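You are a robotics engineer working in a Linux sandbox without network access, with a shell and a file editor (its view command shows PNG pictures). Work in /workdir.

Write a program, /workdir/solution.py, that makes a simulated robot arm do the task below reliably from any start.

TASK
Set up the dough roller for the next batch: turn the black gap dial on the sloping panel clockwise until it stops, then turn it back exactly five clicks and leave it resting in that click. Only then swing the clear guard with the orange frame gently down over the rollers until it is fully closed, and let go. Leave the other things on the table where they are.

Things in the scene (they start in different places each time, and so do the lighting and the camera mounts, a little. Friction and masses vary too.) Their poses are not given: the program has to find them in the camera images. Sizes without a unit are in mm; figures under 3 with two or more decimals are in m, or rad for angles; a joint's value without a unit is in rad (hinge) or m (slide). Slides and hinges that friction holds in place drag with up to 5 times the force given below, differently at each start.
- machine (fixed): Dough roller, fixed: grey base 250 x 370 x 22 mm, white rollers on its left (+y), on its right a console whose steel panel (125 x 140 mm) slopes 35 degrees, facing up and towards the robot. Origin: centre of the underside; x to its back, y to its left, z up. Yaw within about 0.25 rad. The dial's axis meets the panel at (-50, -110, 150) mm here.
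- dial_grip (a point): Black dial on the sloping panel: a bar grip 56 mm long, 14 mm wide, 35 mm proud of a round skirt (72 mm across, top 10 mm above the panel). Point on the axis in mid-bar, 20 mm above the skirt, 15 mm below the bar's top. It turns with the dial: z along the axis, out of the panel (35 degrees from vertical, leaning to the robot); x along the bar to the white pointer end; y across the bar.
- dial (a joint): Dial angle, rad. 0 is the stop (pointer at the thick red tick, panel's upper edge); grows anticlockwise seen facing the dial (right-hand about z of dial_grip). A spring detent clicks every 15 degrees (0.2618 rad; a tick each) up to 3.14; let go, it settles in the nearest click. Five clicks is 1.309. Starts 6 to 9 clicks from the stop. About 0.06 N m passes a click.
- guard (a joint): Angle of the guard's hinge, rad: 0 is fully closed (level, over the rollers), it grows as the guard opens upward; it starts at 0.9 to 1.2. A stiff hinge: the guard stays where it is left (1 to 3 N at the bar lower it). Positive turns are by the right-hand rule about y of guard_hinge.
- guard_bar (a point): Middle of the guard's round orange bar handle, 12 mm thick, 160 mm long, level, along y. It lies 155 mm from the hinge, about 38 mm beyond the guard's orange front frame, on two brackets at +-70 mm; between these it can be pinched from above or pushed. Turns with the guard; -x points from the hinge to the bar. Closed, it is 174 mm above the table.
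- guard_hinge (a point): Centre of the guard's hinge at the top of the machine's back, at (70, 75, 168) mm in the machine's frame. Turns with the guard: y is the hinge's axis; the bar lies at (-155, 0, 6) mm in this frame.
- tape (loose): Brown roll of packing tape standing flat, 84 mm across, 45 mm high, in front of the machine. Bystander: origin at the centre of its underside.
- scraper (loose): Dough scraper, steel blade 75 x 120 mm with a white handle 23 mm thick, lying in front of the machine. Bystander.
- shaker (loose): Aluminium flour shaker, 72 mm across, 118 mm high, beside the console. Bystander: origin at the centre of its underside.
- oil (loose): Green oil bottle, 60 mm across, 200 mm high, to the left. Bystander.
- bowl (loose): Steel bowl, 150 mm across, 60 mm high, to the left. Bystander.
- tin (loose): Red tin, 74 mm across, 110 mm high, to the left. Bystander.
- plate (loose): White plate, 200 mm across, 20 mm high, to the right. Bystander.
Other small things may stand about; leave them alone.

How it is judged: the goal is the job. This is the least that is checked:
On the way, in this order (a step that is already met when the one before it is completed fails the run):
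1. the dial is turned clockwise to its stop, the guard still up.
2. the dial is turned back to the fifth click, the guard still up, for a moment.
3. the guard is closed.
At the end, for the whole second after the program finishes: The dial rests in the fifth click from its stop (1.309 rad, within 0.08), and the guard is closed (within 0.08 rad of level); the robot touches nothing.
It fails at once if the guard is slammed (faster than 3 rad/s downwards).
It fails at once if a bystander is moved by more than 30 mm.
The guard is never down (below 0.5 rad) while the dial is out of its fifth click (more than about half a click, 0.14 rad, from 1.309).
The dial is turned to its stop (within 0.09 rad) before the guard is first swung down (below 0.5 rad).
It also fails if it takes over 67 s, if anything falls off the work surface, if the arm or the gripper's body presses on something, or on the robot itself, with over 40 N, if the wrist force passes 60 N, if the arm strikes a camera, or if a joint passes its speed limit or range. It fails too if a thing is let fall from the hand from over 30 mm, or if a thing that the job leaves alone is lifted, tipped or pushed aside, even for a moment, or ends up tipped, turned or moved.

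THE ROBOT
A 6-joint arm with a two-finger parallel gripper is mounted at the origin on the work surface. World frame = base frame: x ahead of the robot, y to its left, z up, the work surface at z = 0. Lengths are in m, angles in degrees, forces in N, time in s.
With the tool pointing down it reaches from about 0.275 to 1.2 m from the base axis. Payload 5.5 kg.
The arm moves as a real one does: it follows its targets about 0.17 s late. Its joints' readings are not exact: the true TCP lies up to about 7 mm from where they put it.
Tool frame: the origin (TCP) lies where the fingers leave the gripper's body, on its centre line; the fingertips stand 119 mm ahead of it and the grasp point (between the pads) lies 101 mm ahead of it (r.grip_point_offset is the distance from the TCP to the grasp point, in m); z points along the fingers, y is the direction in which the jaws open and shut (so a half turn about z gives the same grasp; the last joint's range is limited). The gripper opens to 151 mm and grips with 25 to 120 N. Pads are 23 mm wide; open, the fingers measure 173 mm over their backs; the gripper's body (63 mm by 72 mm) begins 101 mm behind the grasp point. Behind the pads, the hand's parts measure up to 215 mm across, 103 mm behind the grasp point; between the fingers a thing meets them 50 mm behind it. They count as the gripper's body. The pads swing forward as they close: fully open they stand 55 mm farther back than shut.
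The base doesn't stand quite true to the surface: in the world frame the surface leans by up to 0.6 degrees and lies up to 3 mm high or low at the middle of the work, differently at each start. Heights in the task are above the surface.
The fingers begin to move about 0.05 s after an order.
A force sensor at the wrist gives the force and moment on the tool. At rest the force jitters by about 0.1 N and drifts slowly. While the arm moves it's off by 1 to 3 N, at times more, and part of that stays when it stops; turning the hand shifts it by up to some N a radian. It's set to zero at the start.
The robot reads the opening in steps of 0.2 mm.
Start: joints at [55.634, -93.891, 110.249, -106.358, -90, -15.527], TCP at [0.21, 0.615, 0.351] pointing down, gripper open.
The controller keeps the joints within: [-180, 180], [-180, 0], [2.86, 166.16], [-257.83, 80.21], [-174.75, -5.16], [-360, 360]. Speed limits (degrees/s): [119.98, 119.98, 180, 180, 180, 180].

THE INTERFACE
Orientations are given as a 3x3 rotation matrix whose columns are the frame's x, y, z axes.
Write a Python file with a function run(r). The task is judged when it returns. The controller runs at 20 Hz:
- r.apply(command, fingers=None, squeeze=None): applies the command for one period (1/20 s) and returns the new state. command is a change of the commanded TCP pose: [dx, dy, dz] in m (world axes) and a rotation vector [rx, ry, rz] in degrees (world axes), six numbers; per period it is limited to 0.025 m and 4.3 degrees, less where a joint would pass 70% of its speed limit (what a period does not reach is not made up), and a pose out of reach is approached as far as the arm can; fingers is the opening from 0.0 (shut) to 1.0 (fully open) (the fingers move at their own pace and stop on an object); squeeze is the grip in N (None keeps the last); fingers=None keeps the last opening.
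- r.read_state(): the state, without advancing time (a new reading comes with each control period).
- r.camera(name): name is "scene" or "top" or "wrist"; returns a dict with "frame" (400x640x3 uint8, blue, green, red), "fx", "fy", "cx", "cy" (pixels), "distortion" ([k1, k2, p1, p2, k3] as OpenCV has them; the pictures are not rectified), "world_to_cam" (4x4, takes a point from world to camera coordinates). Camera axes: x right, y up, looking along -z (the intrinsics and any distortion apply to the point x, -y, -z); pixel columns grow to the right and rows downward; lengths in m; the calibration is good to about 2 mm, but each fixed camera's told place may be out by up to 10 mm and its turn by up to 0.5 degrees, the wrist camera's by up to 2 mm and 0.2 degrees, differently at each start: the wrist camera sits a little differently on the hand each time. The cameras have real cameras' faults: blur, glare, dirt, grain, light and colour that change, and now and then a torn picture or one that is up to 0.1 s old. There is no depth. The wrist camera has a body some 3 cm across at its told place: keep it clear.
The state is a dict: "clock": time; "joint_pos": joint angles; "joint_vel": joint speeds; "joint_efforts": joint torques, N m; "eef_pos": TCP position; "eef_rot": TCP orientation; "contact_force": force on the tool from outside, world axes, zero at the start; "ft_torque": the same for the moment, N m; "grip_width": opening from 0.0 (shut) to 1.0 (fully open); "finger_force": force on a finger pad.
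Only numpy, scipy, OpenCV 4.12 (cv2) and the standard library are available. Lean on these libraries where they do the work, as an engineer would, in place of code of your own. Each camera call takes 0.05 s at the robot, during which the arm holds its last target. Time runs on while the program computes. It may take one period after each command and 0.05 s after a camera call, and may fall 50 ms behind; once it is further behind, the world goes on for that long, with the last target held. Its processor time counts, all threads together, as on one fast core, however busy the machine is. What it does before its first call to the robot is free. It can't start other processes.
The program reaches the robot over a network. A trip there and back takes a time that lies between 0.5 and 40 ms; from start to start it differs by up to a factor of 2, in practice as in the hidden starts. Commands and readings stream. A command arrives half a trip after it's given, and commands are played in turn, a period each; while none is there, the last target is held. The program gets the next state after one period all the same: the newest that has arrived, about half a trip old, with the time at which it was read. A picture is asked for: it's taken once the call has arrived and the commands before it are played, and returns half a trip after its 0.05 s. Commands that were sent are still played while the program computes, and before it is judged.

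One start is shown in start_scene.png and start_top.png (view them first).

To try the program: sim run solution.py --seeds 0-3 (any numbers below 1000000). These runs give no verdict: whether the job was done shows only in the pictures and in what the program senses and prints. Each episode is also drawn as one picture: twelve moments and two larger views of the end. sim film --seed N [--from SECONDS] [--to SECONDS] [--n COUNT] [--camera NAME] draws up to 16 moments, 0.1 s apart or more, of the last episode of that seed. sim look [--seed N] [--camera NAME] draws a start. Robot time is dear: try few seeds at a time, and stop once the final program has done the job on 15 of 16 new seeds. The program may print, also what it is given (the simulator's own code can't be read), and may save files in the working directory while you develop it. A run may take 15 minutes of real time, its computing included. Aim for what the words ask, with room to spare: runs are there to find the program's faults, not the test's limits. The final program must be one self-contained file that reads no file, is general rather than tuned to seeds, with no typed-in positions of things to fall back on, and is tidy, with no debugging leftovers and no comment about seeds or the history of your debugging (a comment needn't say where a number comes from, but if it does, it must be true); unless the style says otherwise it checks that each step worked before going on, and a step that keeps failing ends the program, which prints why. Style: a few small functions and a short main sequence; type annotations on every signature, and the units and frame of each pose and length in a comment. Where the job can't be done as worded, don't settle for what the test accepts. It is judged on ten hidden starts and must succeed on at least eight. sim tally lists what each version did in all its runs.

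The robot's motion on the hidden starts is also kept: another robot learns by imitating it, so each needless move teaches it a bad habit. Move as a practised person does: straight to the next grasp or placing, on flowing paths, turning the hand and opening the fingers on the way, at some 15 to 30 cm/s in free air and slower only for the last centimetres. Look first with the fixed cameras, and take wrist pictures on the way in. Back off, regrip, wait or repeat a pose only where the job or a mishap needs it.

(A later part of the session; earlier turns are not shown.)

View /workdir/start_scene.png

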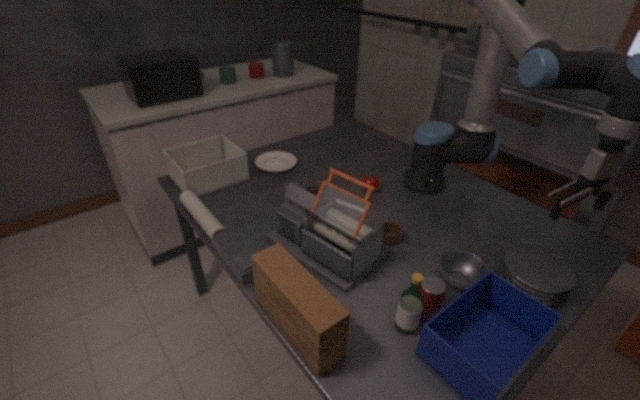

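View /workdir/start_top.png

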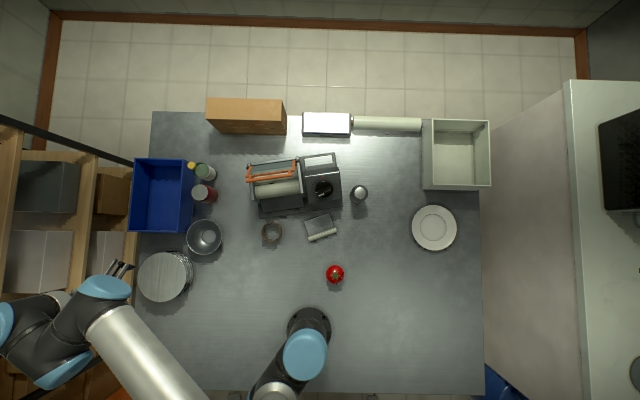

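```bash
cd /workdir; cat > dev/tr.py <<'E'
import sys,pickle,numpy as np
sys.path.insert(0,'.');import solution as S
from scipy.spatial.transform import Rotation as Ro
np.set_printoptions(precision=2,suppress=True,linewidth=190,floatmode='fixed')
d=pickle.load(open(f'data/r_{sys.argv[1]}.pkl','rb'));t0,t1=float(sys.argv[2]),float(sys.argv[3]);k=int(sys.argv[4]) if len(sys.argv)>4 else 1
e=[e for e in d['ev'] if e[0]=='grasp_dial'] or [e for e in d['ev'] if e[0]=='read_dial'];e=e[-1][2];m=S.Machine(np.array(e[:3]),e[3])
for tag,st,c,f in d['L'][::k]:
    if t0<=st['clock']<=t1:
        R=st['eef_rot'];g=st['eef_pos']+R[:,2]*.1007;x=m.axes.T@R[:,0]
        pos=m.axes.T@(g-m.dial)*1000
        if tag in('grasp_bar','swing_down','close_guard'):
            h=S.about('z',m.yaw).T@(g-S.BAR_GRASP*m.normal-m.dial)-S.DIAL_TO_HINGE;pos=np.array([np.hypot(h[0],h[2])*1000,h[1]*1000,(np.arctan2(h[2],-h[0])-.0387)*100])
        print(f"{st['clock']:.2f} {tag[:12]:12} ang {np.degrees(np.arctan2(x[1],x[0])):6.1f}",pos,'F',R.T@st['contact_force'],'T',R.T@st['ft_torque'],f"w {st['grip_width']*151:.1f} ff {st['finger_force']:.0f}")
E
python3 dev/tr.py 934661 10.6 13; echo; python3 dev/tr.py 978314 10.6 13
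```

```text
10.61 grasp_dial   ang  135.0 [ 0.17 -0.18 68.67] F [0.87 2.06 0.17] T [1.27 1.35 0.02] w 40.0 ff 0
10.66 grasp_dial   ang  135.0 [ 0.14 -0.13 64.59] F [ 1.38  1.43 -1.30] T [1.25 1.34 0.06] w 40.0 ff 0
10.71 grasp_dial   ang  135.0 [ 0.15 -0.16 60.66] F [ 0.79  1.91 -1.68] T [1.26 1.33 0.03] w 40.0 ff 0
10.76 grasp_dial   ang  135.0 [ 0.14 -0.10 56.84] F [ 2.47  1.75 -0.44] T [1.26 1.34 0.04] w 40.0 ff 0
10.81 grasp_dial   ang  135.0 [ 0.04 -0.12 53.21] F [ 2.41  2.02 -0.79] T [1.27 1.34 0.04] w 40.0 ff 0
10.86 grasp_dial   ang  135.0 [ 0.05 -0.10 49.88] F [ 1.98  2.57 -1.37] T [1.27 1.33 0.05] w 40.0 ff 0
10.91 grasp_dial   ang  135.0 [-0.00 -0.09 46.85] F [ 1.45  2.55 -0.93] T [1.26 1.33 0.04] w 40.0 ff 0
10.96 grasp_dial   ang  135.0 [-0.05  0.00 44.16] F [ 1.26  2.65 -1.67] T [1.26 1.33 0.06] w 40.0 ff 0
11.01 grasp_dial   ang  135.0 [-0.04 -0.02 41.94] F [ 1.52  1.67 -0.73] T [1.27 1.34 0.06] w 40.0 ff 0
11.06 grasp_dial   ang  135.0 [-0.13  0.01 40.15] F [ 1.92  1.89 -1.30] T [1.27 1.34 0.04] w 40.0 ff 0
11.11 grasp_dial   ang  135.0 [-0.06 -0.01 38.93] F [ 1.61  1.96 -0.73] T [1.26 1.33 0.06] w 37.3 ff 0
11.16 grasp_dial   ang  135.0 [-0.10  0.07 38.09] F [ 1.46  1.70 -0.20] T [1.27 1.35 0.06] w 29.7 ff 0
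11.21 grasp_dial   ang  135.0 [-0.04  0.04 37.64] F [ 1.25  1.89 -1.06] T [1.27 1.33 0.05] w 21.6 ff 0
11.26 grasp_dial   ang  135.0 [ 1.26  0.60 37.69] F [ 14.00  36.39 -30.20] T [-11.78   6.33  -0.10] w 14.2 ff 17

10.64 grasp_dial   ang  120.0 [ 0.08 -0.17 60.51] F [0.57 0.40 0.83] T [ 1.56  0.95 -0.00] w 40.0 ff 0
10.69 grasp_dial   ang  120.0 [ 0.12 -0.17 56.75] F [0.81 1.72 0.29] T [1.58 0.95 0.00] w 40.0 ff 0
10.74 grasp_dial   ang  120.0 [ 0.10 -0.13 53.14] F [0.29 0.53 0.11] T [ 1.57  0.94 -0.00] w 40.0 ff 0
10.79 grasp_dial   ang  120.0 [ 0.03 -0.10 49.79] F [ 0.29 -0.06 -0.48] T [1.57 0.94 0.03] w 40.0 ff 0
10.84 grasp_dial   ang  120.0 [ 0.05 -0.07 46.80] F [ 0.09 -0.55 -0.44] T [1.54 0.95 0.01] w 40.0 ff 0
10.89 grasp_dial   ang  120.0 [ 0.03 -0.04 44.16] F [ 0.26  0.47 -1.06] T [1.57 0.94 0.00] w 40.0 ff 0
10.94 grasp_dial   ang  120.0 [-0.00  0.01 41.91] F [ 0.16  0.05 -0.32] T [1.58 0.95 0.01] w 40.0 ff 0
10.99 grasp_dial   ang  120.0 [-0.08  0.04 40.12] F [-0.01  0.36  0.04] T [1.57 0.96 0.01] w 40.0 ff 0
11.04 grasp_dial   ang  120.0 [-0.06 -0.03 38.93] F [ 0.35  0.37 -0.22] T [ 1.57  0.94 -0.01] w 37.3 ff 0
11.09 grasp_dial   ang  120.0 [-0.03  0.05 38.11] F [ 0.57  0.39 -0.45] T [ 1.55  0.95 -0.00] w 29.7 ff 0
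11.14 grasp_dial   ang  120.0 [-0.03  0.06 37.62] F [ 0.65  0.36 -0.21] T [1.56 0.93 0.02] w 21.6 ff 0
11.19 grasp_dial   ang  120.0 [ 0.15  0.09 37.37] F [  5.46  16.70 -16.26] T [-5.04  2.85 -0.08] w 13.9 ff 8
11.24 grasp_dial   ang  120.0 [ 0.93  0.10 37.63] F [ 13.01   3.91 -31.06] T [ 0.28  5.85 -0.01] w 12.2 ff 42
11.29 grasp_dial   ang  120.0 [ 0.95  0.17 37.61] F [ 13.65   3.48 -32.63] T [ 0.45  6.08 -0.01] w 12.2 ff 42
```

```bash
cd /workdir; python3 - <<'E'
s=open('solution.py').read()
a=s.index("    def give(self)");b=s.index("def sweep(")
s=s[:a]+'''    def give(self) -> Array:
        """A step (m, world axes) that yields to the force, less what is already under way."""
        force = self.force()
        wanted = COMPLIANCE * force * max(0.0, 1 - FORCE_NOISE / (np.linalg.norm(force) + 1e-9))
        step = 0.5 * (wanted - self.under_way)
        self.under_way = (self.under_way + step) * np.exp(-PERIOD / LAG)
        return step

    def pinch(self, thickness: float) -> bool:
        """Close lightly on a bar of that thickness (m), centring on it; true if the pads feel it.

        The arm is stiff, so the pads are only just closed on the bar and can slip along it.
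        """
        self.tare()
        self.under_way = np.zeros(3)
        jaws = self.turn.apply([0, 1, 0])
        shut = thickness - 0.0003
        centred, pause = False, 0
        while self.opening > shut:
            shift, push = np.zeros(3), self.force() @ jaws
            if not centred and abs(push) > 4.0:  # one pad is there first: share out the gap
                shift = np.sign(push) * jaws * max(self.width() - thickness, 0) / 2
                centred, pause = True, 3
            if pause:
                pause -= 1
            else:
                self.opening = max(self.opening - 0.0006, shut)
                shift = self.give()
            self.step(self.point + shift, self.turn)
        for _ in range(2):
            self.step(self.point + self.give(), self.turn)
        return self.state["finger_force"] > 1.0

    def let_go(self, opening: float) -> None:
        """Open to opening (m), staying where the hand now is, until the pads are clear."""
        self.opening = opening
        for _ in range(20):
            self.step(self.point, self.turn)
            if self.width() > 0.018:
                self.velocity = np.zeros(6)
                return
        raise Failure("the fingers did not open")


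'''+s[b:]
s=s.replace('''        self.opening, self.squeeze = FULL_OPENING, 25.0  # commanded, m and N
''','''        self.opening = FULL_OPENING  # commanded, m
        self.under_way = np.zeros(3)  # m, world axes: yielding ordered but not yet done
''').replace("self.squeeze)","SQUEEZE)")
s=s.replace('''SEAT_FORCE = 5.0  # N above the hinge's drag
''','''SEAT_FORCE = 5.0  # N above the hinge's drag
SQUEEZE = 40.0  # N, with which the fingers keep their opening
COMPLIANCE, FORCE_NOISE, LAG = 3.5e-5, 2.0, 0.2  # of the arm: m/N, N and s
''').replace("HOLD_FORCE = 15.0, 35.0","HOLD_FORCE = 15.0, 40.0")
s=s.replace('''              limit: float = BUMP_FORCE) -> None:
        """Flow through poses at times (s from now), ending at velocity onward (m/s, world)."""
''','''              opening: Optional[float] = None, limit: float = BUMP_FORCE) -> None:
        """Flow through poses at times (s from now), ending at velocity onward (m/s, world).

        The fingers go evenly to opening (m) on the way.
        """
''').replace('''        for pose in path(np.linspace(0, times[-1], round(times[-1] / PERIOD) + 1)[1:]):
''','''        count = round(times[-1] / PERIOD) + 1
        openings = np.linspace(self.opening, opening or self.opening, count)
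        for pose, self.opening in zip(path(np.linspace(0, times[-1], count)[1:]), openings[1:]):
''')
s=s.replace('''    arm.glide([closer.dial_pose(angle)], [0.8])
    arm.tare()
    if not arm.pinch(0.014, 40.0):
        raise Failure(f"the dial's grip is not between the pads ({arm.width() * 1000:.0f} mm)")
''','''    arm.glide([closer.dial_pose(angle)], [0.8], opening=GRIP_WIDTH + 2 * CLEARANCE)
    if not arm.pinch(GRIP_WIDTH):
        raise Failure("the dial's grip is not between the pads")
''').replace('''    arm.glide([machine.bar_pose(angle)], [0.8])
    arm.tare()
    if not arm.pinch(0.012, 25.0):
        raise Failure(f"the guard's handle is not between the pads ({arm.width() * 1000:.0f} mm)")
''','''    arm.glide([machine.bar_pose(angle)], [0.8], opening=BAR_WIDTH + 2 * CLEARANCE)
    if not arm.pinch(BAR_WIDTH):
        raise Failure("the guard's handle is not between the pads")
''').replace("0.14 * machine.normal, HOLD_FORCE)","0.14 * machine.normal, limit=HOLD_FORCE)")
s=s.replace("BAR = np.array","GRIP_WIDTH, BAR_WIDTH = 0.014, 0.012\nBAR = np.array").replace("DIAL_GRASP = ","CLEARANCE = 0.0045  # m at each pad when the hand arrives at a grasp\nDIAL_GRASP = ",1)
s=s.replace("0.03, -0.2, 1.3, 0.15","0.03, -0.2, 1.15, 0.15").replace("SETTING, 1.3)","SETTING, 1.15)")
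s=s.replace("lowering(angle, 0.04, -0.10, 0.9, 0.10)","lowering(angle, 0.02, -0.08, 0.8, 0.06)")
s=s.replace('''        if target > 0.04:
            drags.append(arm.force() @ upward)
        elif arm.force() @ upward > np.median(drags[-8:]) + SEAT_FORCE:
            return
''','''        if target > 0.06:
            drags.append(arm.force() @ upward)
        elif arm.force() @ upward > np.median(drags[-8:]) + SEAT_FORCE:
            return
''')
open('solution.py','w').write(s)
E
cat solution.py dev/tail.py > dev/try.py; sim run dev/try.py --seeds 1-2;python3 dev/tr.py 934661 5.8 23
```

```text
seed 1: ran (21.48 s, 0.07 s of it while the program computed)
  peaks (forces smoothed over 0.04 s; joint_speed as a share of its limit): {'wrist_N': 12.84, 'joint_speed': 0.48}
  printed:
    survey 0 [ 0.5947 -0.0979  0.15    0.0719  2.3562  0.9287]
    read_dial 4.42 [ 0.599  -0.1088  0.1431  0.0865  2.3562]
    read_dial 5.05 [ 0.5987 -0.1086  0.1434  0.0896  2.3562]
    read_dial 13.48 [ 0.5963 -0.1059  0.1439  0.0898  1.2915]
    read_guard 14.97 [0.9637]
    read_guard 20.09 [0.01]
    Done: the dial is in its fifth click and the guard is closed.
    data/r_934661.pkl
seed 2: ran (21.42 s)
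  peaks (forces smoothed over 0.04 s; joint_speed as a share of its limit): {'wrist_N': 12.37, 'joint_speed': 0.44}
  printed:
    survey 0 [ 0.6257 -0.0567  0.15    0.239   2.0944  1.117 ]
    read_dial 4.28 [ 0.6164 -0.0567  0.1442  0.2029  2.0769]
    read_dial 4.92 [ 0.6161 -0.0566  0.1445  0.2051  2.0769]
    read_dial 12.99 [ 0.615  -0.0562  0.1443  0.2062  1.2915]
    read_guard 14.52 [1.057]
    read_guard 20.04 [0.01]
    Done: the dial is in its fifth click and the guard is closed.
    data/r_978314.pkl
seed 1 drawn, picture: /workdir/pics/film_16_1.png
seed 2 drawn, picture: /workdir/pics/film_16_2.png
2 run
5.83 grasp_dial   ang  135.0 [-0.04 -0.47 47.18] F [ 1.38  2.10 -0.63] T [1.27 1.33 0.03] w 26.4 ff 0
5.88 grasp_dial   ang  135.0 [-0.07 -0.39 44.45] F [ 1.97  1.86 -0.56] T [1.26 1.36 0.06] w 25.3 ff 0
5.93 grasp_dial   ang  135.0 [-0.02 -0.32 42.18] F [ 1.76  2.03 -0.50] T [1.26 1.33 0.04] w 24.3 ff 0
5.98 grasp_dial   ang  135.0 [-0.11 -0.12 40.30] F [ 2.06  0.74 -1.26] T [1.27 1.34 0.04] w 23.1 ff 0
6.03 grasp_dial   ang  135.0 [-0.06 -0.07 39.03] F [ 0.95  1.74 -1.14] T [1.27 1.35 0.06] w 22.5 ff 0
6.08 grasp_dial   ang  135.0 [-0.11 -0.02 38.15] F [ 0.84  2.23 -0.71] T [1.26 1.35 0.05] w 22.0 ff 0
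6.13 grasp_dial   ang  135.0 [-0.04  0.02 37.67] F [ 1.80  3.85 -2.00] T [0.67 1.40 0.03] w 21.3 ff 1
6.18 grasp_dial   ang  135.0 [ 0.15  0.03 37.42] F [ 2.10  5.11 -3.90] T [0.06 1.55 0.02] w 20.8 ff 1
6.23 grasp_dial   ang  135.0 [ 0.27  0.11 37.29] F [ 3.42  7.13 -5.86] T [-0.63  1.89 -0.01] w 20.2 ff 2
6.28 grasp_dial   ang  135.0 [ 0.47  0.18 37.26] F [ 4.47  8.74 -8.64] T [-1.38  2.36 -0.02] w 19.7 ff 3
6.33 grasp_dial   ang  135.0 [ 0.64  0.35 37.24] F [ 3.69  5.36 -5.07] T [-0.23  1.88  0.02] w 19.5 ff 2
6.38 grasp_dial   ang  135.0 [ 0.90  0.78 37.13] F [ 2.13  1.45 -1.03] T [1.29 1.38 0.03] w 19.3 ff 0
6.43 grasp_dial   ang  135.0 [ 1.30  1.23 37.10] F [ 1.82  2.61 -1.00] T [1.24 1.37 0.04] w 19.3 ff 0
6.48 grasp_dial   ang  135.0 [ 1.62  1.61 37.05] F [ 1.55  1.95 -0.57] T [1.25 1.34 0.04] w 18.8 ff 0
6.53 grasp_dial   ang  135.0 [ 1.91  1.81 37.11] F [ 1.52  2.09 -0.75] T [1.24 1.35 0.03] w 18.3 ff 0
6.58 grasp_dial   ang  135.0 [ 2.01  2.00 37.05] F [ 1.47  2.11 -0.85] T [1.25 1.36 0.04] w 17.7 ff 0
6.63 grasp_dial   ang  135.0 [ 2.08  2.10 37.02] F [ 1.39  2.22 -0.67] T [1.26 1.36 0.04] w 17.2 ff 0
6.68 grasp_dial   ang  135.0 [ 2.19  2.10 37.05] F [ 1.49  1.99 -0.73] T [1.27 1.35 0.06] w 16.5 ff 0
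6.73 grasp_dial   ang  135.0 [ 2.18  2.14 37.04] F [ 1.44  2.04 -0.91] T [1.25 1.33 0.05] w 15.9 ff 0
6.78 grasp_dial   ang  135.0 [ 2.17  2.11 37.04] F [ 1.59  2.71 -1.25] T [1.00 1.35 0.04] w 15.4 ff 0
6.83 grasp_dial   ang  135.0 [ 2.28  2.22 37.04] F [ 2.44  4.98 -2.27] T [0.19 1.61 0.05] w 14.7 ff 1
6.88 grasp_dial   ang  135.0 [ 2.45  2.28 37.10] F [ 2.88  6.99 -3.57] T [-0.42  1.87  0.02] w 14.2 ff 2
6.93 grasp_dial   ang  135.0 [ 2.45  2.29 37.09] F [ 3.89  5.51 -5.65] T [0.09 2.18 0.04] w 13.9 ff 6
6.98 grasp_dial   ang  135.0 [ 2.45  2.33 37.09] F [ 3.49  5.41 -4.85] T [0.12 2.07 0.03] w 13.9 ff 6
7.03 turn_to_stop ang  135.0 [ 2.44  2.38 37.12] F [ 2.91  5.40 -3.75] T [0.19 1.92 0.02] w 13.9 ff 6
7.08 turn_to_stop ang  135.0 [ 2.41  2.40 37.12] F [ 2.29  5.27 -2.86] T [0.22 1.68 0.01] w 13.9 ff 6
7.13 turn_to_stop ang  135.0 [ 2.45  2.36 37.16] F [ 1.97  5.23 -1.79] T [ 0.24  1.47 -0.00] w 13.9 ff 6
7.18 turn_to_stop ang  134.8 [ 2.47  2.36 37.18] F [ 1.95  4.60 -0.69] T [ 0.29  1.34 -0.00] w 13.9 ff 6
7.23 turn_to_stop ang  134.6 [ 2.48  2.39 37.17] F [ 1.23  4.34 -0.11] T [ 0.35  1.23 -0.02] w 13.9 ff 6
7.28 turn_to_stop ang  134.2 [ 2.51  2.33 37.20] F [ 0.95  4.01 -0.12] T [ 0.41  1.17 -0.09] w 13.9 ff 6
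7.33 turn_to_stop ang  133.6 [ 2.47  2.36 37.18] F [ 1.47  4.20 -0.95] T [ 0.45  1.22 -0.11] w 13.9 ff 6
7.38 turn_to_stop ang  132.9 [ 2.44  2.33 37.17] F [ 1.42  3.86 -1.25] T [ 0.48  1.24 -0.08] w 13.9 ff 6
7.43 turn_to_stop ang  132.0 [ 2.44  2.39 37.15] F [ 1.66  4.27 -1.21] T [ 0.54  1.27 -0.08] w 13.9 ff 6
7.48 turn_to_stop ang  131.0 [ 2.46  2.38 37.17] F [ 1.68  4.14 -1.49] T [ 0.61  1.28 -0.06] w 13.9 ff 6
7.53 turn_to_stop ang  129.7 [ 2.47  2.31 37.18] F [ 1.89  3.40 -1.28] T [ 0.68  1.28 -0.03] w 13.9 ff 6
7.58 turn_to_stop ang  128.4 [ 2.43  2.35 37.16] F [ 1.99  3.46 -1.65] T [ 0.77  1.26 -0.03] w 13.9 ff 6
7.63 turn_to_stop ang  126.9 [ 2.41  2.35 37.15] F [ 1.86  3.08 -1.47] T [ 0.88  1.24 -0.04] w 13.9 ff 6
7.68 turn_to_stop ang  125.2 [ 2.42  2.30 37.15] F [ 0.85  2.60 -2.04] T [ 0.98  1.22 -0.03] w 13.9 ff 6
7.73 turn_to_stop ang  123.4 [ 2.39  2.35 37.14] F [ 1.43  2.88 -2.88] T [ 1.08  1.20 -0.01] w 13.9 ff 6
7.78 turn_to_stop ang  121.5 [ 2.40  2.29 37.17] F [ 1.17  2.16 -2.84] T [ 1.20  1.18 -0.00] w 13.9 ff 6
7.83 turn_to_stop ang  119.5 [ 2.39  2.28 37.17] F [ 2.56  2.45 -2.95] T [ 1.28  0.96 -0.08] w 13.9 ff 6
7.88 turn_to_stop ang  117.3 [ 2.34  2.25 37.15] F [ 2.06  1.98 -1.17] T [ 1.42  0.93 -0.08] w 13.9 ff 6
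7.93 turn_to_stop ang  115.1 [ 2.40  2.25 37.20] F [ 1.07  1.54 -2.35] T [ 1.57  0.90 -0.06] w 13.9 ff 6
7.98 turn_to_stop ang  112.7 [ 2.32  2.26 37.15] F [ 1.65  1.67 -2.88] T [ 1.67  0.79 -0.03] w 13.9 ff 6
8.03 turn_to_stop ang  110.2 [ 2.28  2.22 37.14] F [ 2.95  0.61 -2.63] T [ 1.84  0.73 -0.02] w 13.9 ff 6
8.08 turn_to_stop ang  107.7 [ 2.28  2.25 37.15] F [ 2.17  0.40 -3.17] T [ 1.98  0.68 -0.03] w 13.9 ff 6
8.13 turn_to_stop ang  105.1 [ 2.31  2.20 37.19] F [ 1.90  0.56 -2.61] T [ 2.15  0.58 -0.00] w 13.9 ff 6
8.18 turn_to_stop ang  102.3 [ 2.28  2.20 37.17] F [ 1.53 -0.47 -2.39] T [ 2.20  0.46 -0.09] w 13.9 ff 6
8.23 turn_to_stop ang   99.5 [ 2.25  2.20 37.17] F [ 2.40 -1.26 -2.65] T [ 2.33  0.35 -0.06] w 13.9 ff 6
8.28 turn_to_stop ang   96.7 [ 2.19  2.24 37.14] F [ 1.91 -1.33 -4.56] T [ 2.48  0.24 -0.05] w 13.9 ff 6
8.33 turn_to_stop ang   93.8 [ 2.19  2.17 37.15] F [ 1.03 -1.89 -4.28] T [ 2.63  0.10 -0.04] w 13.9 ff 6
8.38 turn_to_stop ang   90.8 [ 2.23  2.14 37.19] F [ 1.06 -1.60 -5.24] T [ 2.76 -0.04 -0.00] w 13.9 ff 6
8.43 turn_to_stop ang   87.8 [ 2.13  2.16 37.17] F [ 0.79 -1.84 -2.98] T [ 2.74 -0.22 -0.08] w 13.9 ff 6
8.48 turn_to_stop ang   84.7 [ 2.14  2.15 37.18] F [ 0.61 -1.99 -1.99] T [ 2.71 -0.48 -0.08] w 13.9 ff 6
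8.53 turn_to_stop ang   81.7 [ 2.07  2.16 37.16] F [ 0.05 -2.93 -3.02] T [ 2.69 -0.63 -0.06] w 13.9 ff 6
8.58 turn_to_stop ang   78.5 [ 2.06  2.13 37.19] F [ 0.34 -2.70 -2.33] T [ 2.72 -0.82 -0.03] w 13.9 ff 6
8.63 turn_to_stop ang   75.4 [ 2.04  2.11 37.21] F [-0.09 -3.02 -3.56] T [ 2.81 -0.92 -0.01] w 13.9 ff 6
8.68 turn_to_stop ang   72.3 [ 2.00  2.14 37.18] F [-0.91 -3.17 -2.26] T [ 2.79 -1.04 -0.06] w 13.9 ff 6
8.73 turn_to_stop ang   69.1 [ 1.92  2.14 37.17] F [-1.45 -2.68 -2.43] T [ 2.76 -1.21 -0.06] w 13.9 ff 6
8.78 turn_to_stop ang   65.9 [ 1.96  2.19 37.18] F [-0.98 -2.98 -2.80] T [ 2.80 -1.26 -0.05] w 13.9 ff 5
8.83 turn_to_stop ang   62.8 [ 1.89  2.14 37.18] F [-1.93 -2.84 -3.80] T [ 2.85 -1.39 -0.05] w 13.9 ff 5
8.88 turn_to_stop ang   59.6 [ 1.84  2.22 37.16] F [-2.56 -3.54 -3.53] T [ 2.82 -1.51 -0.05] w 13.9 ff 5
8.93 turn_to_stop ang   56.5 [ 1.83  2.21 37.16] F [-2.42 -5.12 -3.01] T [ 2.72 -1.59 -0.07] w 13.9 ff 5
8.98 turn_to_stop ang   53.4 [ 1.78  2.19 37.16] F [-2.47 -3.65 -3.41] T [ 2.68 -1.70 -0.08] w 13.9 ff 5
9.03 turn_to_stop ang   50.3 [ 1.76  2.20 37.16] F [-2.67 -3.70 -2.89] T [ 2.61 -1.74 -0.04] w 13.9 ff 5
9.08 turn_to_stop ang   47.3 [ 1.77  2.23 37.18] F [-2.59 -3.04 -2.80] T [ 2.54 -1.75 -0.02] w 13.9 ff 5
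9.13 turn_to_stop ang   44.3 [ 1.70  2.26 37.16] F [-2.36 -3.51 -2.33] T [ 2.37 -1.96 -0.12] w 13.9 ff 5
9.18 turn_to_stop ang   41.3 [ 1.65  2.28 37.15] F [-1.67 -3.41 -1.91] T [ 2.25 -1.84 -0.08] w 13.9 ff 5
9.23 turn_to_stop ang   38.4 [ 1.61  2.32 37.12] F [-1.78 -2.97 -1.89] T [ 2.20 -1.92 -0.05] w 13.9 ff 4
9.28 turn_to_stop ang   35.6 [ 1.64  2.29 37.17] F [-1.83 -3.61 -2.12] T [ 2.21 -1.95 -0.05] w 13.9 ff 4
9.33 turn_to_stop ang   32.9 [ 1.64  2.33 37.18] F [-2.76 -3.61 -2.73] T [ 2.21 -2.00 -0.02] w 13.9 ff 4
9.38 turn_to_stop ang   30.2 [ 1.60  2.34 37.17] F [-3.90 -4.52 -3.06] T [ 2.23 -2.08 -0.01] w 13.9 ff 4
9.43 turn_to_stop ang   27.5 [ 1.53  2.37 37.11] F [-2.57 -4.12 -2.19] T [ 2.14 -2.04 -0.07] w 13.9 ff 5
9.48 turn_to_stop ang   25.0 [ 1.52  2.37 37.12] F [-3.23 -4.37 -1.39] T [ 2.03 -2.15 -0.07] w 13.9 ff 5
9.53 turn_to_stop ang   22.6 [ 1.49  2.40 37.13] F [-3.56 -4.60 -1.58] T [ 1.95 -2.13 -0.05] w 13.9 ff 5
9.58 turn_to_stop ang   20.3 [ 1.48  2.44 37.12] F [-2.26 -4.80 -2.17] T [ 1.85 -2.12 -0.04] w 13.9 ff 4
9.63 turn_to_stop ang   18.1 [ 1.50  2.43 37.14] F [-3.71 -3.86 -1.50] T [ 1.78 -2.12 -0.01] w 13.9 ff 4
9.68 turn_to_stop ang   15.9 [ 1.54  2.44 37.17] F [-2.71 -3.32 -0.68] T [ 1.78 -2.14 -0.00] w 13.9 ff 4
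9.73 turn_to_stop ang   14.0 [ 1.49  2.44 37.16] F [-2.96 -3.66 -1.35] T [ 1.70 -2.23 -0.13] w 13.9 ff 6
9.78 turn_to_stop ang   12.1 [ 1.47  2.45 37.14] F [-3.30 -3.26 -1.55] T [ 1.68 -2.16 -0.09] w 13.9 ff 5
9.83 turn_to_stop ang   10.4 [ 1.48  2.49 37.16] F [-3.11 -3.66 -0.80] T [ 1.66 -2.20 -0.06] w 13.9 ff 5
9.88 turn_to_stop ang    8.8 [ 1.45  2.48 37.15] F [-3.57 -3.89 -0.73] T [ 1.64 -2.20 -0.06] w 13.9 ff 5
9.93 turn_to_stop ang    7.3 [ 1.41  2.50 37.14] F [-3.57 -4.26 -0.26] T [ 1.63 -2.21 -0.04] w 13.9 ff 5
9.98 turn_to_stop ang    6.0 [ 1.45  2.51 37.16] F [-3.76 -4.55 -0.02] T [ 1.63 -2.21 -0.03] w 13.9 ff 5
10.03 turn_to_stop ang    4.9 [ 1.45  2.54 37.15] F [-3.34 -3.97 -0.17] T [ 1.62 -2.17 -0.04] w 13.9 ff 5
10.08 turn_to_stop ang    3.9 [ 1.39  2.50 37.14] F [-2.75 -3.97  0.05] T [ 1.57 -2.19 -0.02] w 13.9 ff 4
10.13 turn_to_stop ang    3.1 [ 1.37  2.55 37.11] F [-3.01 -4.00 -0.38] T [ 1.56 -2.13 -0.01] w 13.9 ff 4
10.18 turn_to_stop ang    2.4 [ 1.39  2.55 37.16] F [-2.75 -4.47 -0.66] T [ 1.52 -2.14 -0.04] w 13.9 ff 4
10.23 turn_to_stop ang    1.8 [ 1.37  2.56 37.13] F [-3.09 -3.96 -0.52] T [ 1.52 -2.12 -0.01] w 13.9 ff 4
10.28 turn_to_stop ang    1.3 [ 1.39  2.56 37.13] F [-3.06 -3.65  0.06] T [ 1.48 -2.13  0.00] w 13.9 ff 4
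10.33 turn_to_stop ang    0.8 [ 1.38  2.58 37.14] F [-3.32 -3.90  0.26] T [ 1.49 -2.09 -0.01] w 13.9 ff 4
10.38 turn_to_stop ang    0.3 [ 1.41  2.57 37.16] F [-3.14 -4.01  0.10] T [ 1.49 -2.09  0.01] w 13.9 ff 4
10.43 turn_to_stop ang   -0.1 [ 1.38  2.61 37.14] F [-2.99 -4.25 -0.36] T [ 1.46 -2.09 -0.02] w 13.9 ff 4
10.48 turn_to_stop ang   -0.6 [ 1.38  2.58 37.14] F [-2.78 -4.17 -0.14] T [ 1.45 -2.08 -0.10] w 13.9 ff 5
10.53 turn_to_stop ang   -1.0 [ 1.40  2.60 37.16] F [-3.91 -4.41 -0.32] T [ 1.51 -2.20 -0.21] w 13.9 ff 7
10.58 turn_to_stop ang   -1.4 [ 1.40  2.55 37.16] F [-4.09 -4.74 -0.87] T [ 1.51 -2.34 -0.29] w 13.9 ff 10
10.63 turn_to_stop ang   -1.9 [ 1.34  2.61 37.13] F [-4.67 -4.39 -1.30] T [ 1.55 -2.46 -0.37] w 13.9 ff 12
10.68 turn_back    ang   -2.3 [ 1.35  2.59 37.17] F [-5.11 -4.12 -2.73] T [ 1.58 -2.59 -0.45] w 13.9 ff 14
10.73 turn_back    ang   -2.7 [ 1.38  2.59 37.20] F [-5.26 -4.37 -2.81] T [ 1.60 -2.68 -0.54] w 13.9 ff 17
10.78 turn_back    ang   -2.9 [ 1.36  2.59 37.20] F [-5.02 -4.79 -2.41] T [ 1.55 -2.64 -0.58] w 13.9 ff 18
10.83 turn_back    ang   -2.8 [ 1.33  2.61 37.19] F [-4.61 -4.40 -1.59] T [ 1.47 -2.48 -0.56] w 13.9 ff 18
10.88 turn_back    ang   -2.5 [ 1.32  2.63 37.18] F [-3.69 -3.73  0.30] T [ 1.35 -2.19 -0.46] w 13.9 ff 15
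10.93 turn_back    ang   -1.9 [ 1.27  2.67 37.19] F [-2.77 -3.62  1.91] T [ 1.22 -1.88 -0.31] w 13.9 ff 12
10.98 turn_back    ang   -1.0 [ 1.23  2.66 37.18] F [-1.83 -3.08  3.46] T [ 1.12 -1.59 -0.09] w 13.9 ff 7
11.03 turn_back    ang    0.2 [ 1.21  2.69 37.14] F [-1.29 -2.85  3.31] T [ 1.04 -1.28  0.11] w 13.9 ff 4
11.08 turn_back    ang    1.7 [ 1.28  2.64 37.18] F [-1.49 -2.96  2.26] T [ 1.08 -1.23  0.13] w 13.9 ff 5
11.13 turn_back    ang    3.4 [ 1.30  2.64 37.18] F [-1.47 -3.18  3.62] T [ 1.13 -1.25  0.12] w 13.9 ff 4
11.18 turn_back    ang    5.4 [ 1.29  2.65 37.16] F [-1.03 -3.27  2.44] T [ 1.16 -1.26  0.09] w 13.9 ff 4
11.23 turn_back    ang    7.6 [ 1.27  2.65 37.14] F [-0.89 -3.43  2.42] T [ 1.19 -1.23  0.08] w 13.9 ff 4
11.28 turn_back    ang   10.0 [ 1.31  2.63 37.15] F [-0.53 -3.36  2.48] T [ 1.22 -1.20  0.06] w 13.9 ff 4
11.33 turn_back    ang   12.5 [ 1.32  2.59 37.15] F [-0.26 -4.08  2.31] T [ 1.24 -1.17  0.04] w 13.9 ff 4
11.38 turn_back    ang   15.2 [ 1.32  2.57 37.15] F [-0.05 -2.54  1.89] T [ 1.28 -1.08  0.10] w 13.9 ff 4
11.43 turn_back    ang   18.0 [ 1.31  2.60 37.13] F [-1.65 -1.96  2.74] T [ 1.25 -1.00  0.13] w 13.9 ff 5
11.48 turn_back    ang   21.0 [ 1.34  2.54 37.17] F [-0.26 -2.23  3.51] T [ 1.17 -0.92  0.10] w 13.9 ff 4
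11.53 turn_back    ang   24.0 [ 1.34  2.56 37.14] F [-0.36 -0.51  3.34] T [ 1.11 -0.82  0.08] w 13.9 ff 4
11.58 turn_back    ang   27.2 [ 1.39  2.51 37.17] F [ 0.22 -1.73  3.16] T [ 1.06 -0.78  0.04] w 13.9 ff 4
11.63 turn_back    ang   30.3 [ 1.40  2.49 37.17] F [-0.32 -1.57  1.86] T [ 1.23 -0.69  0.11] w 13.9 ff 5
11.68 turn_back    ang   33.5 [ 1.38  2.44 37.14] F [-0.74 -0.82  2.40] T [ 1.15 -0.67  0.12] w 13.9 ff 4
11.73 turn_back    ang   36.8 [ 1.40  2.45 37.15] F [ 0.54 -0.01  2.93] T [ 1.17 -0.63  0.09] w 13.9 ff 4
11.78 turn_back    ang   40.0 [ 1.41  2.44 37.16] F [ 1.43 -0.18  3.78] T [ 1.07 -0.54  0.06] w 13.9 ff 4
11.83 turn_back    ang   43.2 [ 1.46  2.36 37.18] F [1.52 0.83 2.01] T [ 1.05 -0.48  0.05] w 13.9 ff 4
11.88 turn_back    ang   46.3 [ 1.43  2.39 37.14] F [ 1.97 -0.65  0.68] T [ 1.20 -0.40  0.18] w 13.9 ff 6
11.93 turn_back    ang   49.4 [ 1.44  2.40 37.12] F [1.52 1.42 2.17] T [ 1.10 -0.36  0.08] w 13.9 ff 5
11.98 turn_back    ang   52.4 [ 1.47  2.36 37.13] F [0.34 1.72 3.10] T [ 1.08 -0.29  0.09] w 13.9 ff 5
12.03 turn_back    ang   55.3 [ 1.54  2.32 37.17] F [1.53 1.92 3.45] T [ 0.99 -0.22  0.07] w 13.9 ff 5
12.08 turn_back    ang   58.0 [ 1.49  2.34 37.13] F [1.51 0.90 4.80] T [ 0.98 -0.18  0.04] w 13.9 ff 5
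12.13 turn_back    ang   60.7 [ 1.56  2.28 37.16] F [1.82 0.96 2.77] T [ 1.00 -0.04  0.16] w 13.9 ff 6
12.18 turn_back    ang   63.1 [ 1.61  2.29 37.16] F [2.12 1.20 1.56] T [1.10 0.01 0.11] w 13.9 ff 5
12.23 turn_back    ang   65.4 [ 1.62  2.31 37.13] F [3.03 0.55 0.63] T [1.20 0.19 0.07] w 13.9 ff 5
12.28 turn_back    ang   67.4 [ 1.60  2.33 37.09] F [2.11 0.90 0.94] T [1.27 0.28 0.06] w 13.9 ff 6
12.33 turn_back    ang   69.2 [ 1.61  2.30 37.11] F [1.61 1.94 1.31] T [1.25 0.30 0.07] w 13.9 ff 6
12.38 turn_back    ang   70.8 [ 1.62  2.25 37.10] F [1.99 1.46 1.76] T [1.17 0.32 0.07] w 13.9 ff 6
< truncated lines 158-169 >
...[ 1.30  2.07 39.97] F [-0.49  0.37 -0.18] T [ 1.77 -0.43  0.03] w 40.0 ff 0
13.03 turn_back    ang   75.0 [ 1.22  1.96 42.58] F [ 0.42 -0.23 -1.05] T [ 1.79 -0.42  0.02] w 40.0 ff 0
13.08 turn_back    ang   75.0 [ 1.15  1.77 46.17] F [ 1.36 -1.01 -0.04] T [ 1.79 -0.44  0.03] w 40.0 ff 0
13.13 turn_back    ang   75.0 [ 1.01  1.59 50.62] F [ 1.60  0.40 -0.86] T [ 1.77 -0.44  0.02] w 40.0 ff 0
13.18 turn_back    ang   75.0 [ 0.93  1.41 55.91] F [ 1.31 -0.21 -0.63] T [ 1.76 -0.43  0.00] w 40.0 ff 0
13.23 turn_back    ang   75.0 [ 0.84  1.12 61.97] F [0.72 1.05 0.50] T [ 1.77 -0.43  0.03] w 40.0 ff 0
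13.28 turn_back    ang   75.0 [ 0.78  0.84 68.64] F [1.55 0.10 0.26] T [ 1.79 -0.42  0.02] w 40.0 ff 0
13.33 turn_back    ang   75.0 [ 0.63  0.59 75.73] F [0.71 0.24 0.26] T [ 1.78 -0.44  0.01] w 40.0 ff 0
13.38 turn_back    ang   75.0 [ 0.52  0.34 83.22] F [ 0.90 -1.27 -0.06] T [ 1.78 -0.42  0.01] w 40.0 ff 0
13.43 turn_back    ang   75.0 [ 0.46  0.09 90.94] F [-0.03 -1.10 -0.92] T [ 1.78 -0.43  0.02] w 40.0 ff 0
13.48 turn_back    ang   75.0 [ 0.39 -0.12 98.77] F [-0.82 -1.14 -1.54] T [ 1.78 -0.43  0.02] w 40.0 ff 0
13.62 grasp_bar    ang   75.0 [ 200.35 -185.46   35.09] F [-0.24 -0.84 -2.57] T [ 1.78 -0.42 -0.00] w 40.0 ff 0
13.67 grasp_bar    ang   75.0 [ 204.06 -185.38   36.22] F [0.52 0.38 0.10] T [ 1.77 -0.44  0.02] w 40.0 ff 0
13.72 grasp_bar    ang   75.0 [ 207.82 -184.97   37.30] F [-0.50 -1.42  0.00] T [ 1.82 -0.50  0.01] w 40.0 ff 0
13.77 grasp_bar    ang   75.1 [ 211.88 -184.07   38.68] F [-0.56  0.10  0.37] T [ 1.82 -0.55  0.03] w 40.0 ff 0
13.82 grasp_bar    ang   75.2 [ 216.01 -182.39   40.33] F [-1.92 -0.06  0.85] T [ 1.82 -0.57  0.03] w 40.0 ff 0
13.87 grasp_bar    ang   75.4 [ 219.97 -179.77   42.20] F [-0.64 -0.28 -0.10] T [ 1.82 -0.56  0.00] w 40.0 ff 0
13.92 grasp_bar    ang   75.7 [ 223.61 -176.23   44.19] F [-0.67 -0.66 -1.55] T [ 1.81 -0.56  0.01] w 40.0 ff 0
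13.97 grasp_bar    ang   76.1 [ 226.76 -171.69   46.27] F [ 0.44 -0.93 -1.29] T [ 1.83 -0.53  0.03] w 40.0 ff 0
14.02 grasp_bar    ang   76.6 [ 229.44 -166.17   48.44] F [-1.55 -0.77 -0.39] T [ 1.83 -0.50  0.03] w 40.0 ff 0
14.07 grasp_bar    ang   77.1 [ 231.65 -159.84   50.69] F [-1.42 -0.46 -1.69] T [ 1.83 -0.48  0.01] w 40.0 ff 0
14.12 grasp_bar    ang   77.6 [ 233.41 -152.74   52.98] F [-0.36 -0.14 -0.51] T [ 1.84 -0.46  0.02] w 40.0 ff 0
14.17 grasp_bar    ang   78.3 [ 234.73 -145.02   55.31] F [ 0.37  2.14 -3.04] T [ 1.84 -0.38 -0.01] w 40.0 ff 0
14.22 grasp_bar    ang   79.0 [ 235.62 -136.66   57.69] F [-0.86 -0.17 -2.49] T [ 1.84 -0.38  0.01] w 40.0 ff 0
14.27 grasp_bar    ang   79.7 [ 236.19 -127.84   60.10] F [-0.72 -0.12 -2.16] T [ 1.83 -0.34  0.02] w 40.0 ff 0
14.32 grasp_bar    ang   80.4 [ 236.44 -118.69   62.55] F [ 0.89 -0.32 -1.66] T [ 1.83 -0.32  0.02] w 40.0 ff 0
14.37 grasp_bar    ang   81.2 [ 236.38 -109.27   64.99] F [ 0.17 -0.26 -2.30] T [ 1.83 -0.26 -0.01] w 40.0 ff 0
14.42 grasp_bar    ang   82.0 [236.05 -99.64  67.44] F [ 0.22 -1.34 -0.73] T [ 1.83 -0.23  0.02] w 40.0 ff 0
14.47 grasp_bar    ang   82.8 [235.46 -89.95  69.87] F [ 3.11 -0.96 -0.80] T [ 1.81 -0.19  0.01] w 40.0 ff 0
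14.52 grasp_bar    ang   83.6 [234.63 -80.36  72.28] F [ 1.89 -1.24 -1.68] T [ 1.81 -0.14  0.00] w 40.0 ff 0
14.57 grasp_bar    ang   84.3 [233.59 -70.79  74.65] F [ 1.61 -1.46 -0.65] T [ 1.81 -0.11  0.03] w 40.0 ff 0
14.62 grasp_bar    ang   85.1 [232.32 -61.52  76.96] F [ 1.77 -0.02 -1.07] T [ 1.80 -0.06 -0.00] w 40.0 ff 0
14.67 grasp_bar    ang   85.8 [230.91 -52.56  79.22] F [ 0.82  0.79 -1.05] T [ 1.80 -0.01  0.00] w 40.0 ff 0
14.72 grasp_bar    ang   86.5 [229.21 -43.98  81.36] F [ 0.84 -0.05 -1.69] T [ 1.80 -0.00  0.01] w 40.0 ff 0
14.77 grasp_bar    ang   87.2 [227.31 -35.97  83.37] F [ 1.47  0.07 -0.07] T [1.79 0.04 0.01] w 40.0 ff 0
14.82 grasp_bar    ang   87.8 [225.21 -28.61  85.26] F [ 0.89  0.07 -1.00] T [1.78 0.06 0.03] w 40.0 ff 0
14.87 grasp_bar    ang   88.3 [222.88 -21.87  86.97] F [ 0.53  0.65 -2.27] T [1.75 0.07 0.01] w 40.0 ff 0
14.92 grasp_bar    ang   88.8 [220.30 -16.03  88.48] F [ 1.71  0.44 -1.28] T [1.77 0.13 0.01] w 40.0 ff 0
14.97 grasp_bar    ang   89.1 [217.47 -11.10  89.76] F [ 0.67  0.51 -1.87] T [1.75 0.13 0.01] w 40.0 ff 0
15.09 grasp_bar    ang   89.7 [209.94  -3.41  91.77] F [ 0.59  0.73 -0.96] T [1.77 0.16 0.02] w 40.0 ff 0
15.14 grasp_bar    ang   89.9 [207.69  -1.90  92.13] F [ 0.53  0.21 -1.42] T [1.83 0.11 0.01] w 39.0 ff 0
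15.19 grasp_bar    ang   89.9 [205.35  -0.90  92.48] F [ 0.67 -0.71 -0.78] T [1.82 0.07 0.01] w 37.8 ff 0
15.24 grasp_bar    ang   90.0 [202.43  -0.15  92.77] F [ 0.94 -0.15 -0.77] T [1.83 0.07 0.00] w 36.7 ff 0
15.29 grasp_bar    ang   90.1 [199.06   0.42  93.06] F [ 1.47 -0.85 -1.23] T [1.82 0.07 0.01] w 35.5 ff 0
15.34 grasp_bar    ang   90.1 [195.30   0.81  93.29] F [ 0.22 -0.40 -0.54] T [1.83 0.06 0.03] w 34.2 ff 0
15.39 grasp_bar    ang   90.1 [191.34   1.11  93.56] F [ 0.57  0.67 -1.19] T [1.83 0.07 0.02] w 33.0 ff 0
15.44 grasp_bar    ang   90.1 [187.30   1.28  93.81] F [ 0.43  0.55 -1.60] T [1.83 0.05 0.04] w 31.9 ff 0
15.49 grasp_bar    ang   90.1 [183.26   1.37  94.09] F [ 0.54  0.02 -1.08] T [1.84 0.07 0.00] w 30.7 ff 0
15.54 grasp_bar    ang   90.1 [179.27   1.37  94.36] F [ 1.04 -0.43 -1.07] T [ 1.82  0.05 -0.00] w 29.6 ff 0
15.59 grasp_bar    ang   90.1 [175.42   1.32  94.62] F [ 0.97 -0.82 -1.01] T [1.84 0.06 0.02] w 28.4 ff 0
15.64 grasp_bar    ang   90.1 [171.72   1.19  94.91] F [ 0.58 -0.88 -0.72] T [1.83 0.06 0.02] w 27.1 ff 0
15.69 grasp_bar    ang   90.1 [168.31   0.99  95.18] F [ 1.19 -0.62 -0.17] T [1.81 0.05 0.03] w 25.9 ff 0
15.74 grasp_bar    ang   90.1 [165.22   0.85  95.41] F [ 1.90 -0.58 -0.21] T [1.83 0.04 0.02] w 24.8 ff 0
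15.79 grasp_bar    ang   90.1 [162.48   0.66  95.65] F [ 1.14 -0.28 -0.15] T [1.83 0.04 0.01] w 23.6 ff 0
15.84 grasp_bar    ang   90.0 [160.20   0.44  95.87] F [ 0.37 -0.45 -0.54] T [1.83 0.04 0.03] w 22.5 ff 0
15.89 grasp_bar    ang   90.0 [158.36   0.28  96.00] F [ 0.77 -0.47 -0.26] T [1.83 0.04 0.02] w 21.1 ff 0
15.94 grasp_bar    ang   90.0 [157.05   0.20  96.10] F [ 0.55  0.40 -0.53] T [1.85 0.06 0.00] w 20.5 ff 0
15.99 grasp_bar    ang   90.0 [156.23   0.09  96.19] F [ 0.48 -0.21 -0.92] T [1.84 0.03 0.02] w 19.8 ff 0
16.04 grasp_bar    ang   90.0 [155.70   0.07  96.24] F [ 0.63 -0.44 -0.99] T [1.82 0.06 0.00] w 19.3 ff 0
16.09 grasp_bar    ang   90.0 [155.48   0.04  96.31] F [ 0.38 -0.40 -1.25] T [1.83 0.06 0.01] w 18.7 ff 0
16.14 grasp_bar    ang   90.0 [155.28   0.03  96.31] F [ 0.51 -0.27 -1.20] T [ 1.84  0.05 -0.01] w 18.2 ff 0
16.19 grasp_bar    ang   90.0 [155.29   0.02  96.39] F [ 0.52 -0.12 -1.31] T [1.82 0.04 0.03] w 17.5 ff 0
16.24 grasp_bar    ang   90.0 [155.21   0.01  96.36] F [ 0.79 -0.08 -1.42] T [1.83 0.04 0.00] w 16.9 ff 0
16.29 grasp_bar    ang   90.0 [155.21   0.00  96.41] F [ 0.94  2.16 -1.55] T [1.11 0.11 0.02] w 16.4 ff 1
16.34 grasp_bar    ang   90.0 [155.25   0.01  96.50] F [ 0.74  3.38 -0.41] T [0.59 0.12 0.01] w 15.7 ff 2
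16.39 grasp_bar    ang   90.0 [155.34  -0.05  96.64] F [0.96 4.99 1.15] T [-0.01  0.12  0.02] w 15.2 ff 2
16.44 grasp_bar    ang   90.0 [155.38  -0.02  96.71] F [0.95 5.59 1.61] T [-0.28  0.16  0.00] w 14.5 ff 3
16.49 grasp_bar    ang   90.0 [155.40  -0.07  96.83] F [0.84 4.04 1.59] T [0.12 0.09 0.03] w 14.5 ff 2
16.54 grasp_bar    ang   90.0 [155.29  -0.04  96.94] F [ 0.64  1.23 -0.42] T [1.27 0.01 0.00] w 14.4 ff 1
16.59 grasp_bar    ang   90.0 [155.22  -0.04  97.06] F [ 0.88 -0.20 -1.17] T [1.84 0.06 0.03] w 14.4 ff 0
16.64 grasp_bar    ang   90.0 [155.20   0.02  97.17] F [ 0.76  0.44 -1.35] T [1.70 0.04 0.01] w 13.9 ff 0
16.69 grasp_bar    ang   90.0 [155.25  -0.03  97.30] F [ 0.66  1.61 -1.70] T [1.34 0.04 0.01] w 13.4 ff 1
16.74 grasp_bar    ang   90.0 [155.35  -0.02  97.48] F [ 1.36  2.61 -1.61] T [0.93 0.14 0.00] w 12.7 ff 1
16.79 grasp_bar    ang   90.0 [155.39  -0.02  97.60] F [ 1.19  3.63 -0.64] T [0.45 0.21 0.01] w 12.2 ff 2
16.84 grasp_bar    ang   90.0 [155.44   0.02  97.66] F [1.31 4.01 0.53] T [0.30 0.28 0.01] w 11.9 ff 2
16.89 grasp_bar    ang   90.0 [155.40   0.01  97.68] F [1.43 3.36 0.08] T [0.55 0.27 0.01] w 11.7 ff 2
16.94 swing_down   ang   90.0 [155.44  -0.01  97.71] F [ 1.35  3.05 -0.49] T [0.65 0.26 0.01] w 11.7 ff 3
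16.99 swing_down   ang   90.0 [155.41   0.03  97.68] F [ 1.32  3.01 -0.36] T [0.62 0.26 0.01] w 11.7 ff 3
17.04 swing_down   ang   90.0 [155.50  -0.05  97.68] F [0.95 4.51 1.08] T [0.05 0.17 0.01] w 11.7 ff 2
17.09 swing_down   ang   90.0 [155.49  -0.01  97.47] F [0.83 5.64 3.02] T [-0.32  0.06  0.01] w 11.7 ff 3
17.14 swing_down   ang   90.0 [155.50  -0.07  96.97] F [1.34 5.73 2.28] T [-0.36  0.11  0.00] w 11.7 ff 3
17.19 swing_down   ang   90.0 [155.52  -0.04  96.18] F [2.10 5.72 2.37] T [-0.40  0.19  0.00] w 11.7 ff 3
17.24 swing_down   ang   90.0 [155.49  -0.02  95.04] F [1.26 5.85 1.20] T [-0.45  0.32  0.01] w 11.7 ff 3
17.29 swing_down   ang   90.0 [155.50  -0.01  93.62] F [ 1.33  6.41 -0.59] T [-0.51  0.48  0.01] w 11.7 ff 3
17.34 swing_down   ang   90.0 [155.48  -0.03  91.90] F [ 1.69  5.23 -1.29] T [-0.51  0.64  0.01] w 11.7 ff 3
17.39 swing_down   ang   90.0 [155.48   0.05  89.87] F [ 2.08  5.58 -3.89] T [-0.52  0.90 -0.01] w 11.7 ff 3
17.44 swing_down   ang   90.0 [155.48   0.09  87.58] F [ 3.64  6.10 -7.32] T [-0.49  1.14 -0.00] w 11.7 ff 3
17.49 swing_down   ang   90.0 [155.39   0.06  84.94] F [ 3.08  6.24 -6.12] T [-0.44  1.12 -0.01] w 11.7 ff 3
17.54 swing_down   ang   90.0 [155.32   0.05  82.10] F [ 4.47  6.18 -6.40] T [-0.38  1.01  0.01] w 11.7 ff 3
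17.59 swing_down   ang   90.0 [155.23   0.05  79.00] F [ 3.75  5.45 -6.34] T [-0.32  0.90  0.01] w 11.7 ff 3
17.64 swing_down   ang   90.0 [155.12  -0.01  75.69] F [ 2.86  4.51 -6.58] T [-0.22  0.80  0.00] w 11.7 ff 3
17.69 swing_down   ang   90.0 [154.98   0.01  72.21] F [ 3.64  5.55 -6.08] T [-0.16  0.72  0.01] w 11.7 ff 3
17.74 swing_down   ang   90.0 [154.83   0.01  68.58] F [ 4.33  4.86 -6.31] T [-0.09  0.68  0.01] w 11.7 ff 3
17.79 swing_down   ang   90.0 [154.69   0.04  64.82] F [ 2.25  5.03 -5.75] T [-0.05  0.63  0.01] w 11.7 ff 3
17.84 swing_down   ang   90.0 [154.55   0.00  61.01] F [ 2.83  5.27 -5.89] T [0.01 0.58 0.03] w 11.7 ff 3
17.89 swing_down   ang   90.0 [154.41   0.03  57.12] F [ 3.14  5.90 -5.90] T [0.07 0.57 0.02] w 11.7 ff 3
17.94 swing_down   ang   90.0 [154.26   0.02  53.15] F [ 2.60  5.20 -4.74] T [0.13 0.53 0.02] w 11.7 ff 3
17.99 swing_down   ang   90.0 [154.12   0.08  49.19] F [ 2.07  4.45 -5.71] T [0.17 0.51 0.04] w 11.7 ff 3
18.04 swing_down   ang   90.0 [153.98   0.11  45.24] F [ 2.84  4.33 -5.10] T [0.22 0.50 0.03] w 11.7 ff 3
18.09 swing_down   ang   90.0 [153.86   0.06  41.29] F [ 1.24  5.15 -4.81] T [0.24 0.48 0.02] w 11.7 ff 3
18.14 swing_down   ang   90.0 [153.75   0.03  37.48] F [ 2.07  4.37 -5.14] T [0.26 0.49 0.04] w 11.7 ff 3
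18.19 swing_down   ang   90.0 [153.63   0.08  33.68] F [ 2.06  5.29 -5.73] T [0.28 0.45 0.03] w 11.7 ff 3
18.24 swing_down   ang   90.0 [153.55   0.06  30.04] F [ 2.56  5.13 -5.67] T [0.32 0.45 0.03] w 11.7 ff 3
18.29 swing_down   ang   90.0 [153.50   0.14  26.51] F [ 1.98  3.83 -4.50] T [0.34 0.43 0.03] w 11.7 ff 3
18.34 swing_down   ang   90.0 [153.44   0.11  23.10] F [ 2.29  4.66 -5.02] T [0.35 0.40 0.02] w 11.7 ff 3
18.39 swing_down   ang   90.0 [153.39   0.12  20.00] F [ 1.53  4.62 -4.34] T [0.33 0.40 0.01] w 11.7 ff 3
18.44 swing_down   ang   90.0 [153.36   0.15  17.00] F [ 2.08  3.96 -5.71] T [0.38 0.37 0.02] w 11.7 ff 3
18.49 swing_down   ang   90.0 [153.33   0.08  14.31] F [ 2.19  3.41 -5.97] T [0.36 0.37 0.00] w 11.7 ff 3
18.54 swing_down   ang   90.0 [153.31   0.11  11.90] F [ 1.19  3.35 -6.04] T [0.38 0.28 0.01] w 11.7 ff 3
18.59 swing_down   ang   90.0 [153.32   0.13   9.71] F [ 2.03  3.16 -4.62] T [0.39 0.26 0.03] w 11.7 ff 3
18.64 swing_down   ang   90.0 [153.36   0.18   7.80] F [ 0.96  4.06 -5.17] T [0.40 0.26 0.04] w 11.7 ff 3
18.69 swing_down   ang   90.0 [153.40   0.14   6.30] F [ 0.84  4.01 -4.87] T [0.42 0.26 0.01] w 11.7 ff 3
18.74 swing_down   ang   90.0 [153.41   0.18   5.14] F [ 0.88  3.40 -5.09] T [0.41 0.24 0.02] w 11.7 ff 3
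18.79 swing_down   ang   90.0 [153.44   0.24   4.27] F [ 1.67  3.38 -5.19] T [0.43 0.25 0.02] w 11.7 ff 3
18.84 swing_down   ang   90.0 [153.43   0.19   3.67] F [ 1.63  3.43 -5.38] T [0.51 0.27 0.02] w 11.7 ff 3
18.89 swing_down   ang   90.0 [153.43   0.18   3.18] F [ 1.13  3.50 -5.79] T [0.47 0.30 0.02] w 11.7 ff 3
18.94 swing_down   ang   90.0 [153.40   0.20   2.78] F [ 0.92  4.19 -7.17] T [0.12 0.29 0.03] w 11.7 ff 3
18.99 swing_down   ang   90.0 [153.28   0.16   2.58] F [ 1.44  5.27 -7.97] T [-0.20  0.37  0.02] w 11.7 ff 3
19.04 swing_down   ang   90.0 [153.13   0.10   2.42] F [ 1.12  6.18 -8.32] T [-0.63  0.36  0.02] w 11.7 ff 4
19.09 swing_down   ang   90.0 [153.00   0.06   2.24] F [ 1.15  7.25 -8.80] T [-1.03  0.39  0.00] w 11.7 ff 4
19.14 swing_down   ang   90.1 [152.86   0.05   2.08] F [ 1.09  8.16 -9.58] T [-1.37  0.41  0.00] w 11.7 ff 4
19.19 close_guard  ang   90.1 [152.76   0.00   1.87] F [  1.46   8.91 -10.60] T [-1.68  0.43  0.03] w 11.7 ff 4
19.24 close_guard  ang   90.1 [152.79  -0.06   1.58] F [ 0.17  1.38 -0.96] T [ 1.73 -0.01  0.00] w 14.4 ff 0
19.29 close_guard  ang   90.0 [153.58   0.20   0.40] F [ 0.84 -0.48  0.46] T [1.95 0.04 0.03] w 22.1 ff 0
19.34 close_guard  ang   90.0 [153.83   0.31  -0.05] F [ 0.96 -0.15 -0.41] T [ 1.88  0.06 -0.00] w 25.9 ff 0
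19.39 close_guard  ang   90.0 [153.87   0.38  -0.13] F [ 0.61  0.34 -0.15] T [1.84 0.04 0.02] w 25.9 ff 0
19.44 close_guard  ang   90.0 [154.14   0.36  -0.04] F [ 0.69  0.32 -0.06] T [1.83 0.05 0.00] w 25.9 ff 0
19.49 close_guard  ang   90.0 [154.75   0.36   0.38] F [ 0.57  0.22 -0.32] T [1.84 0.04 0.02] w 25.9 ff 0
19.54 close_guard  ang   90.0 [155.92   0.36   1.25] F [-0.09 -0.32  0.07] T [1.85 0.05 0.02] w 25.9 ff 0
19.59 close_guard  ang   90.0 [157.69   0.35   2.60] F [ 0.39 -0.32 -0.23] T [1.82 0.05 0.02] w 25.9 ff 0
19.64 close_guard  ang   90.0 [160.06   0.29   4.43] F [ 0.17 -0.75 -1.47] T [1.86 0.05 0.01] w 25.9 ff 0
19.69 close_guard  ang   90.0 [163.01   0.23   6.59] F [ 0.25 -0.49 -1.22] T [1.83 0.04 0.01] w 25.9 ff 0
19.74 close_guard  ang   90.0 [166.52   0.18   8.96] F [-0.03 -0.12 -0.66] T [1.84 0.05 0.02] w 25.9 ff 0
19.79 close_guard  ang   90.0 [170.48   0.07  11.49] F [-0.62  1.17  0.02] T [1.84 0.05 0.01] w 25.9 ff 0
19.84 close_guard  ang   90.0 [174.77  -0.01  14.04] F [ 0.12  0.32 -0.22] T [1.83 0.03 0.01] w 25.9 ff 0
19.89 close_guard  ang   90.0 [179.27  -0.04  16.55] F [ 1.74  0.36 -0.99] T [1.82 0.03 0.02] w 25.9 ff 0
19.94 close_guard  ang   90.0 [183.86  -0.09  18.81] F [ 0.63 -0.15 -0.93] T [1.83 0.03 0.02] w 25.9 ff 0
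19.99 close_guard  ang   90.0 [188.32  -0.14  20.94] F [ 0.40 -0.59 -1.36] T [1.83 0.04 0.02] w 25.9 ff 0
20.04 close_guard  ang   90.0 [192.49  -0.18  22.79] F [ 1.54 -0.75 -1.79] T [1.83 0.02 0.02] w 25.9 ff 0
20.09 close_guard  ang   90.0 [196.21  -0.16  24.35] F [ 1.35 -0.72 -1.14] T [1.84 0.04 0.01] w 25.9 ff 0
```

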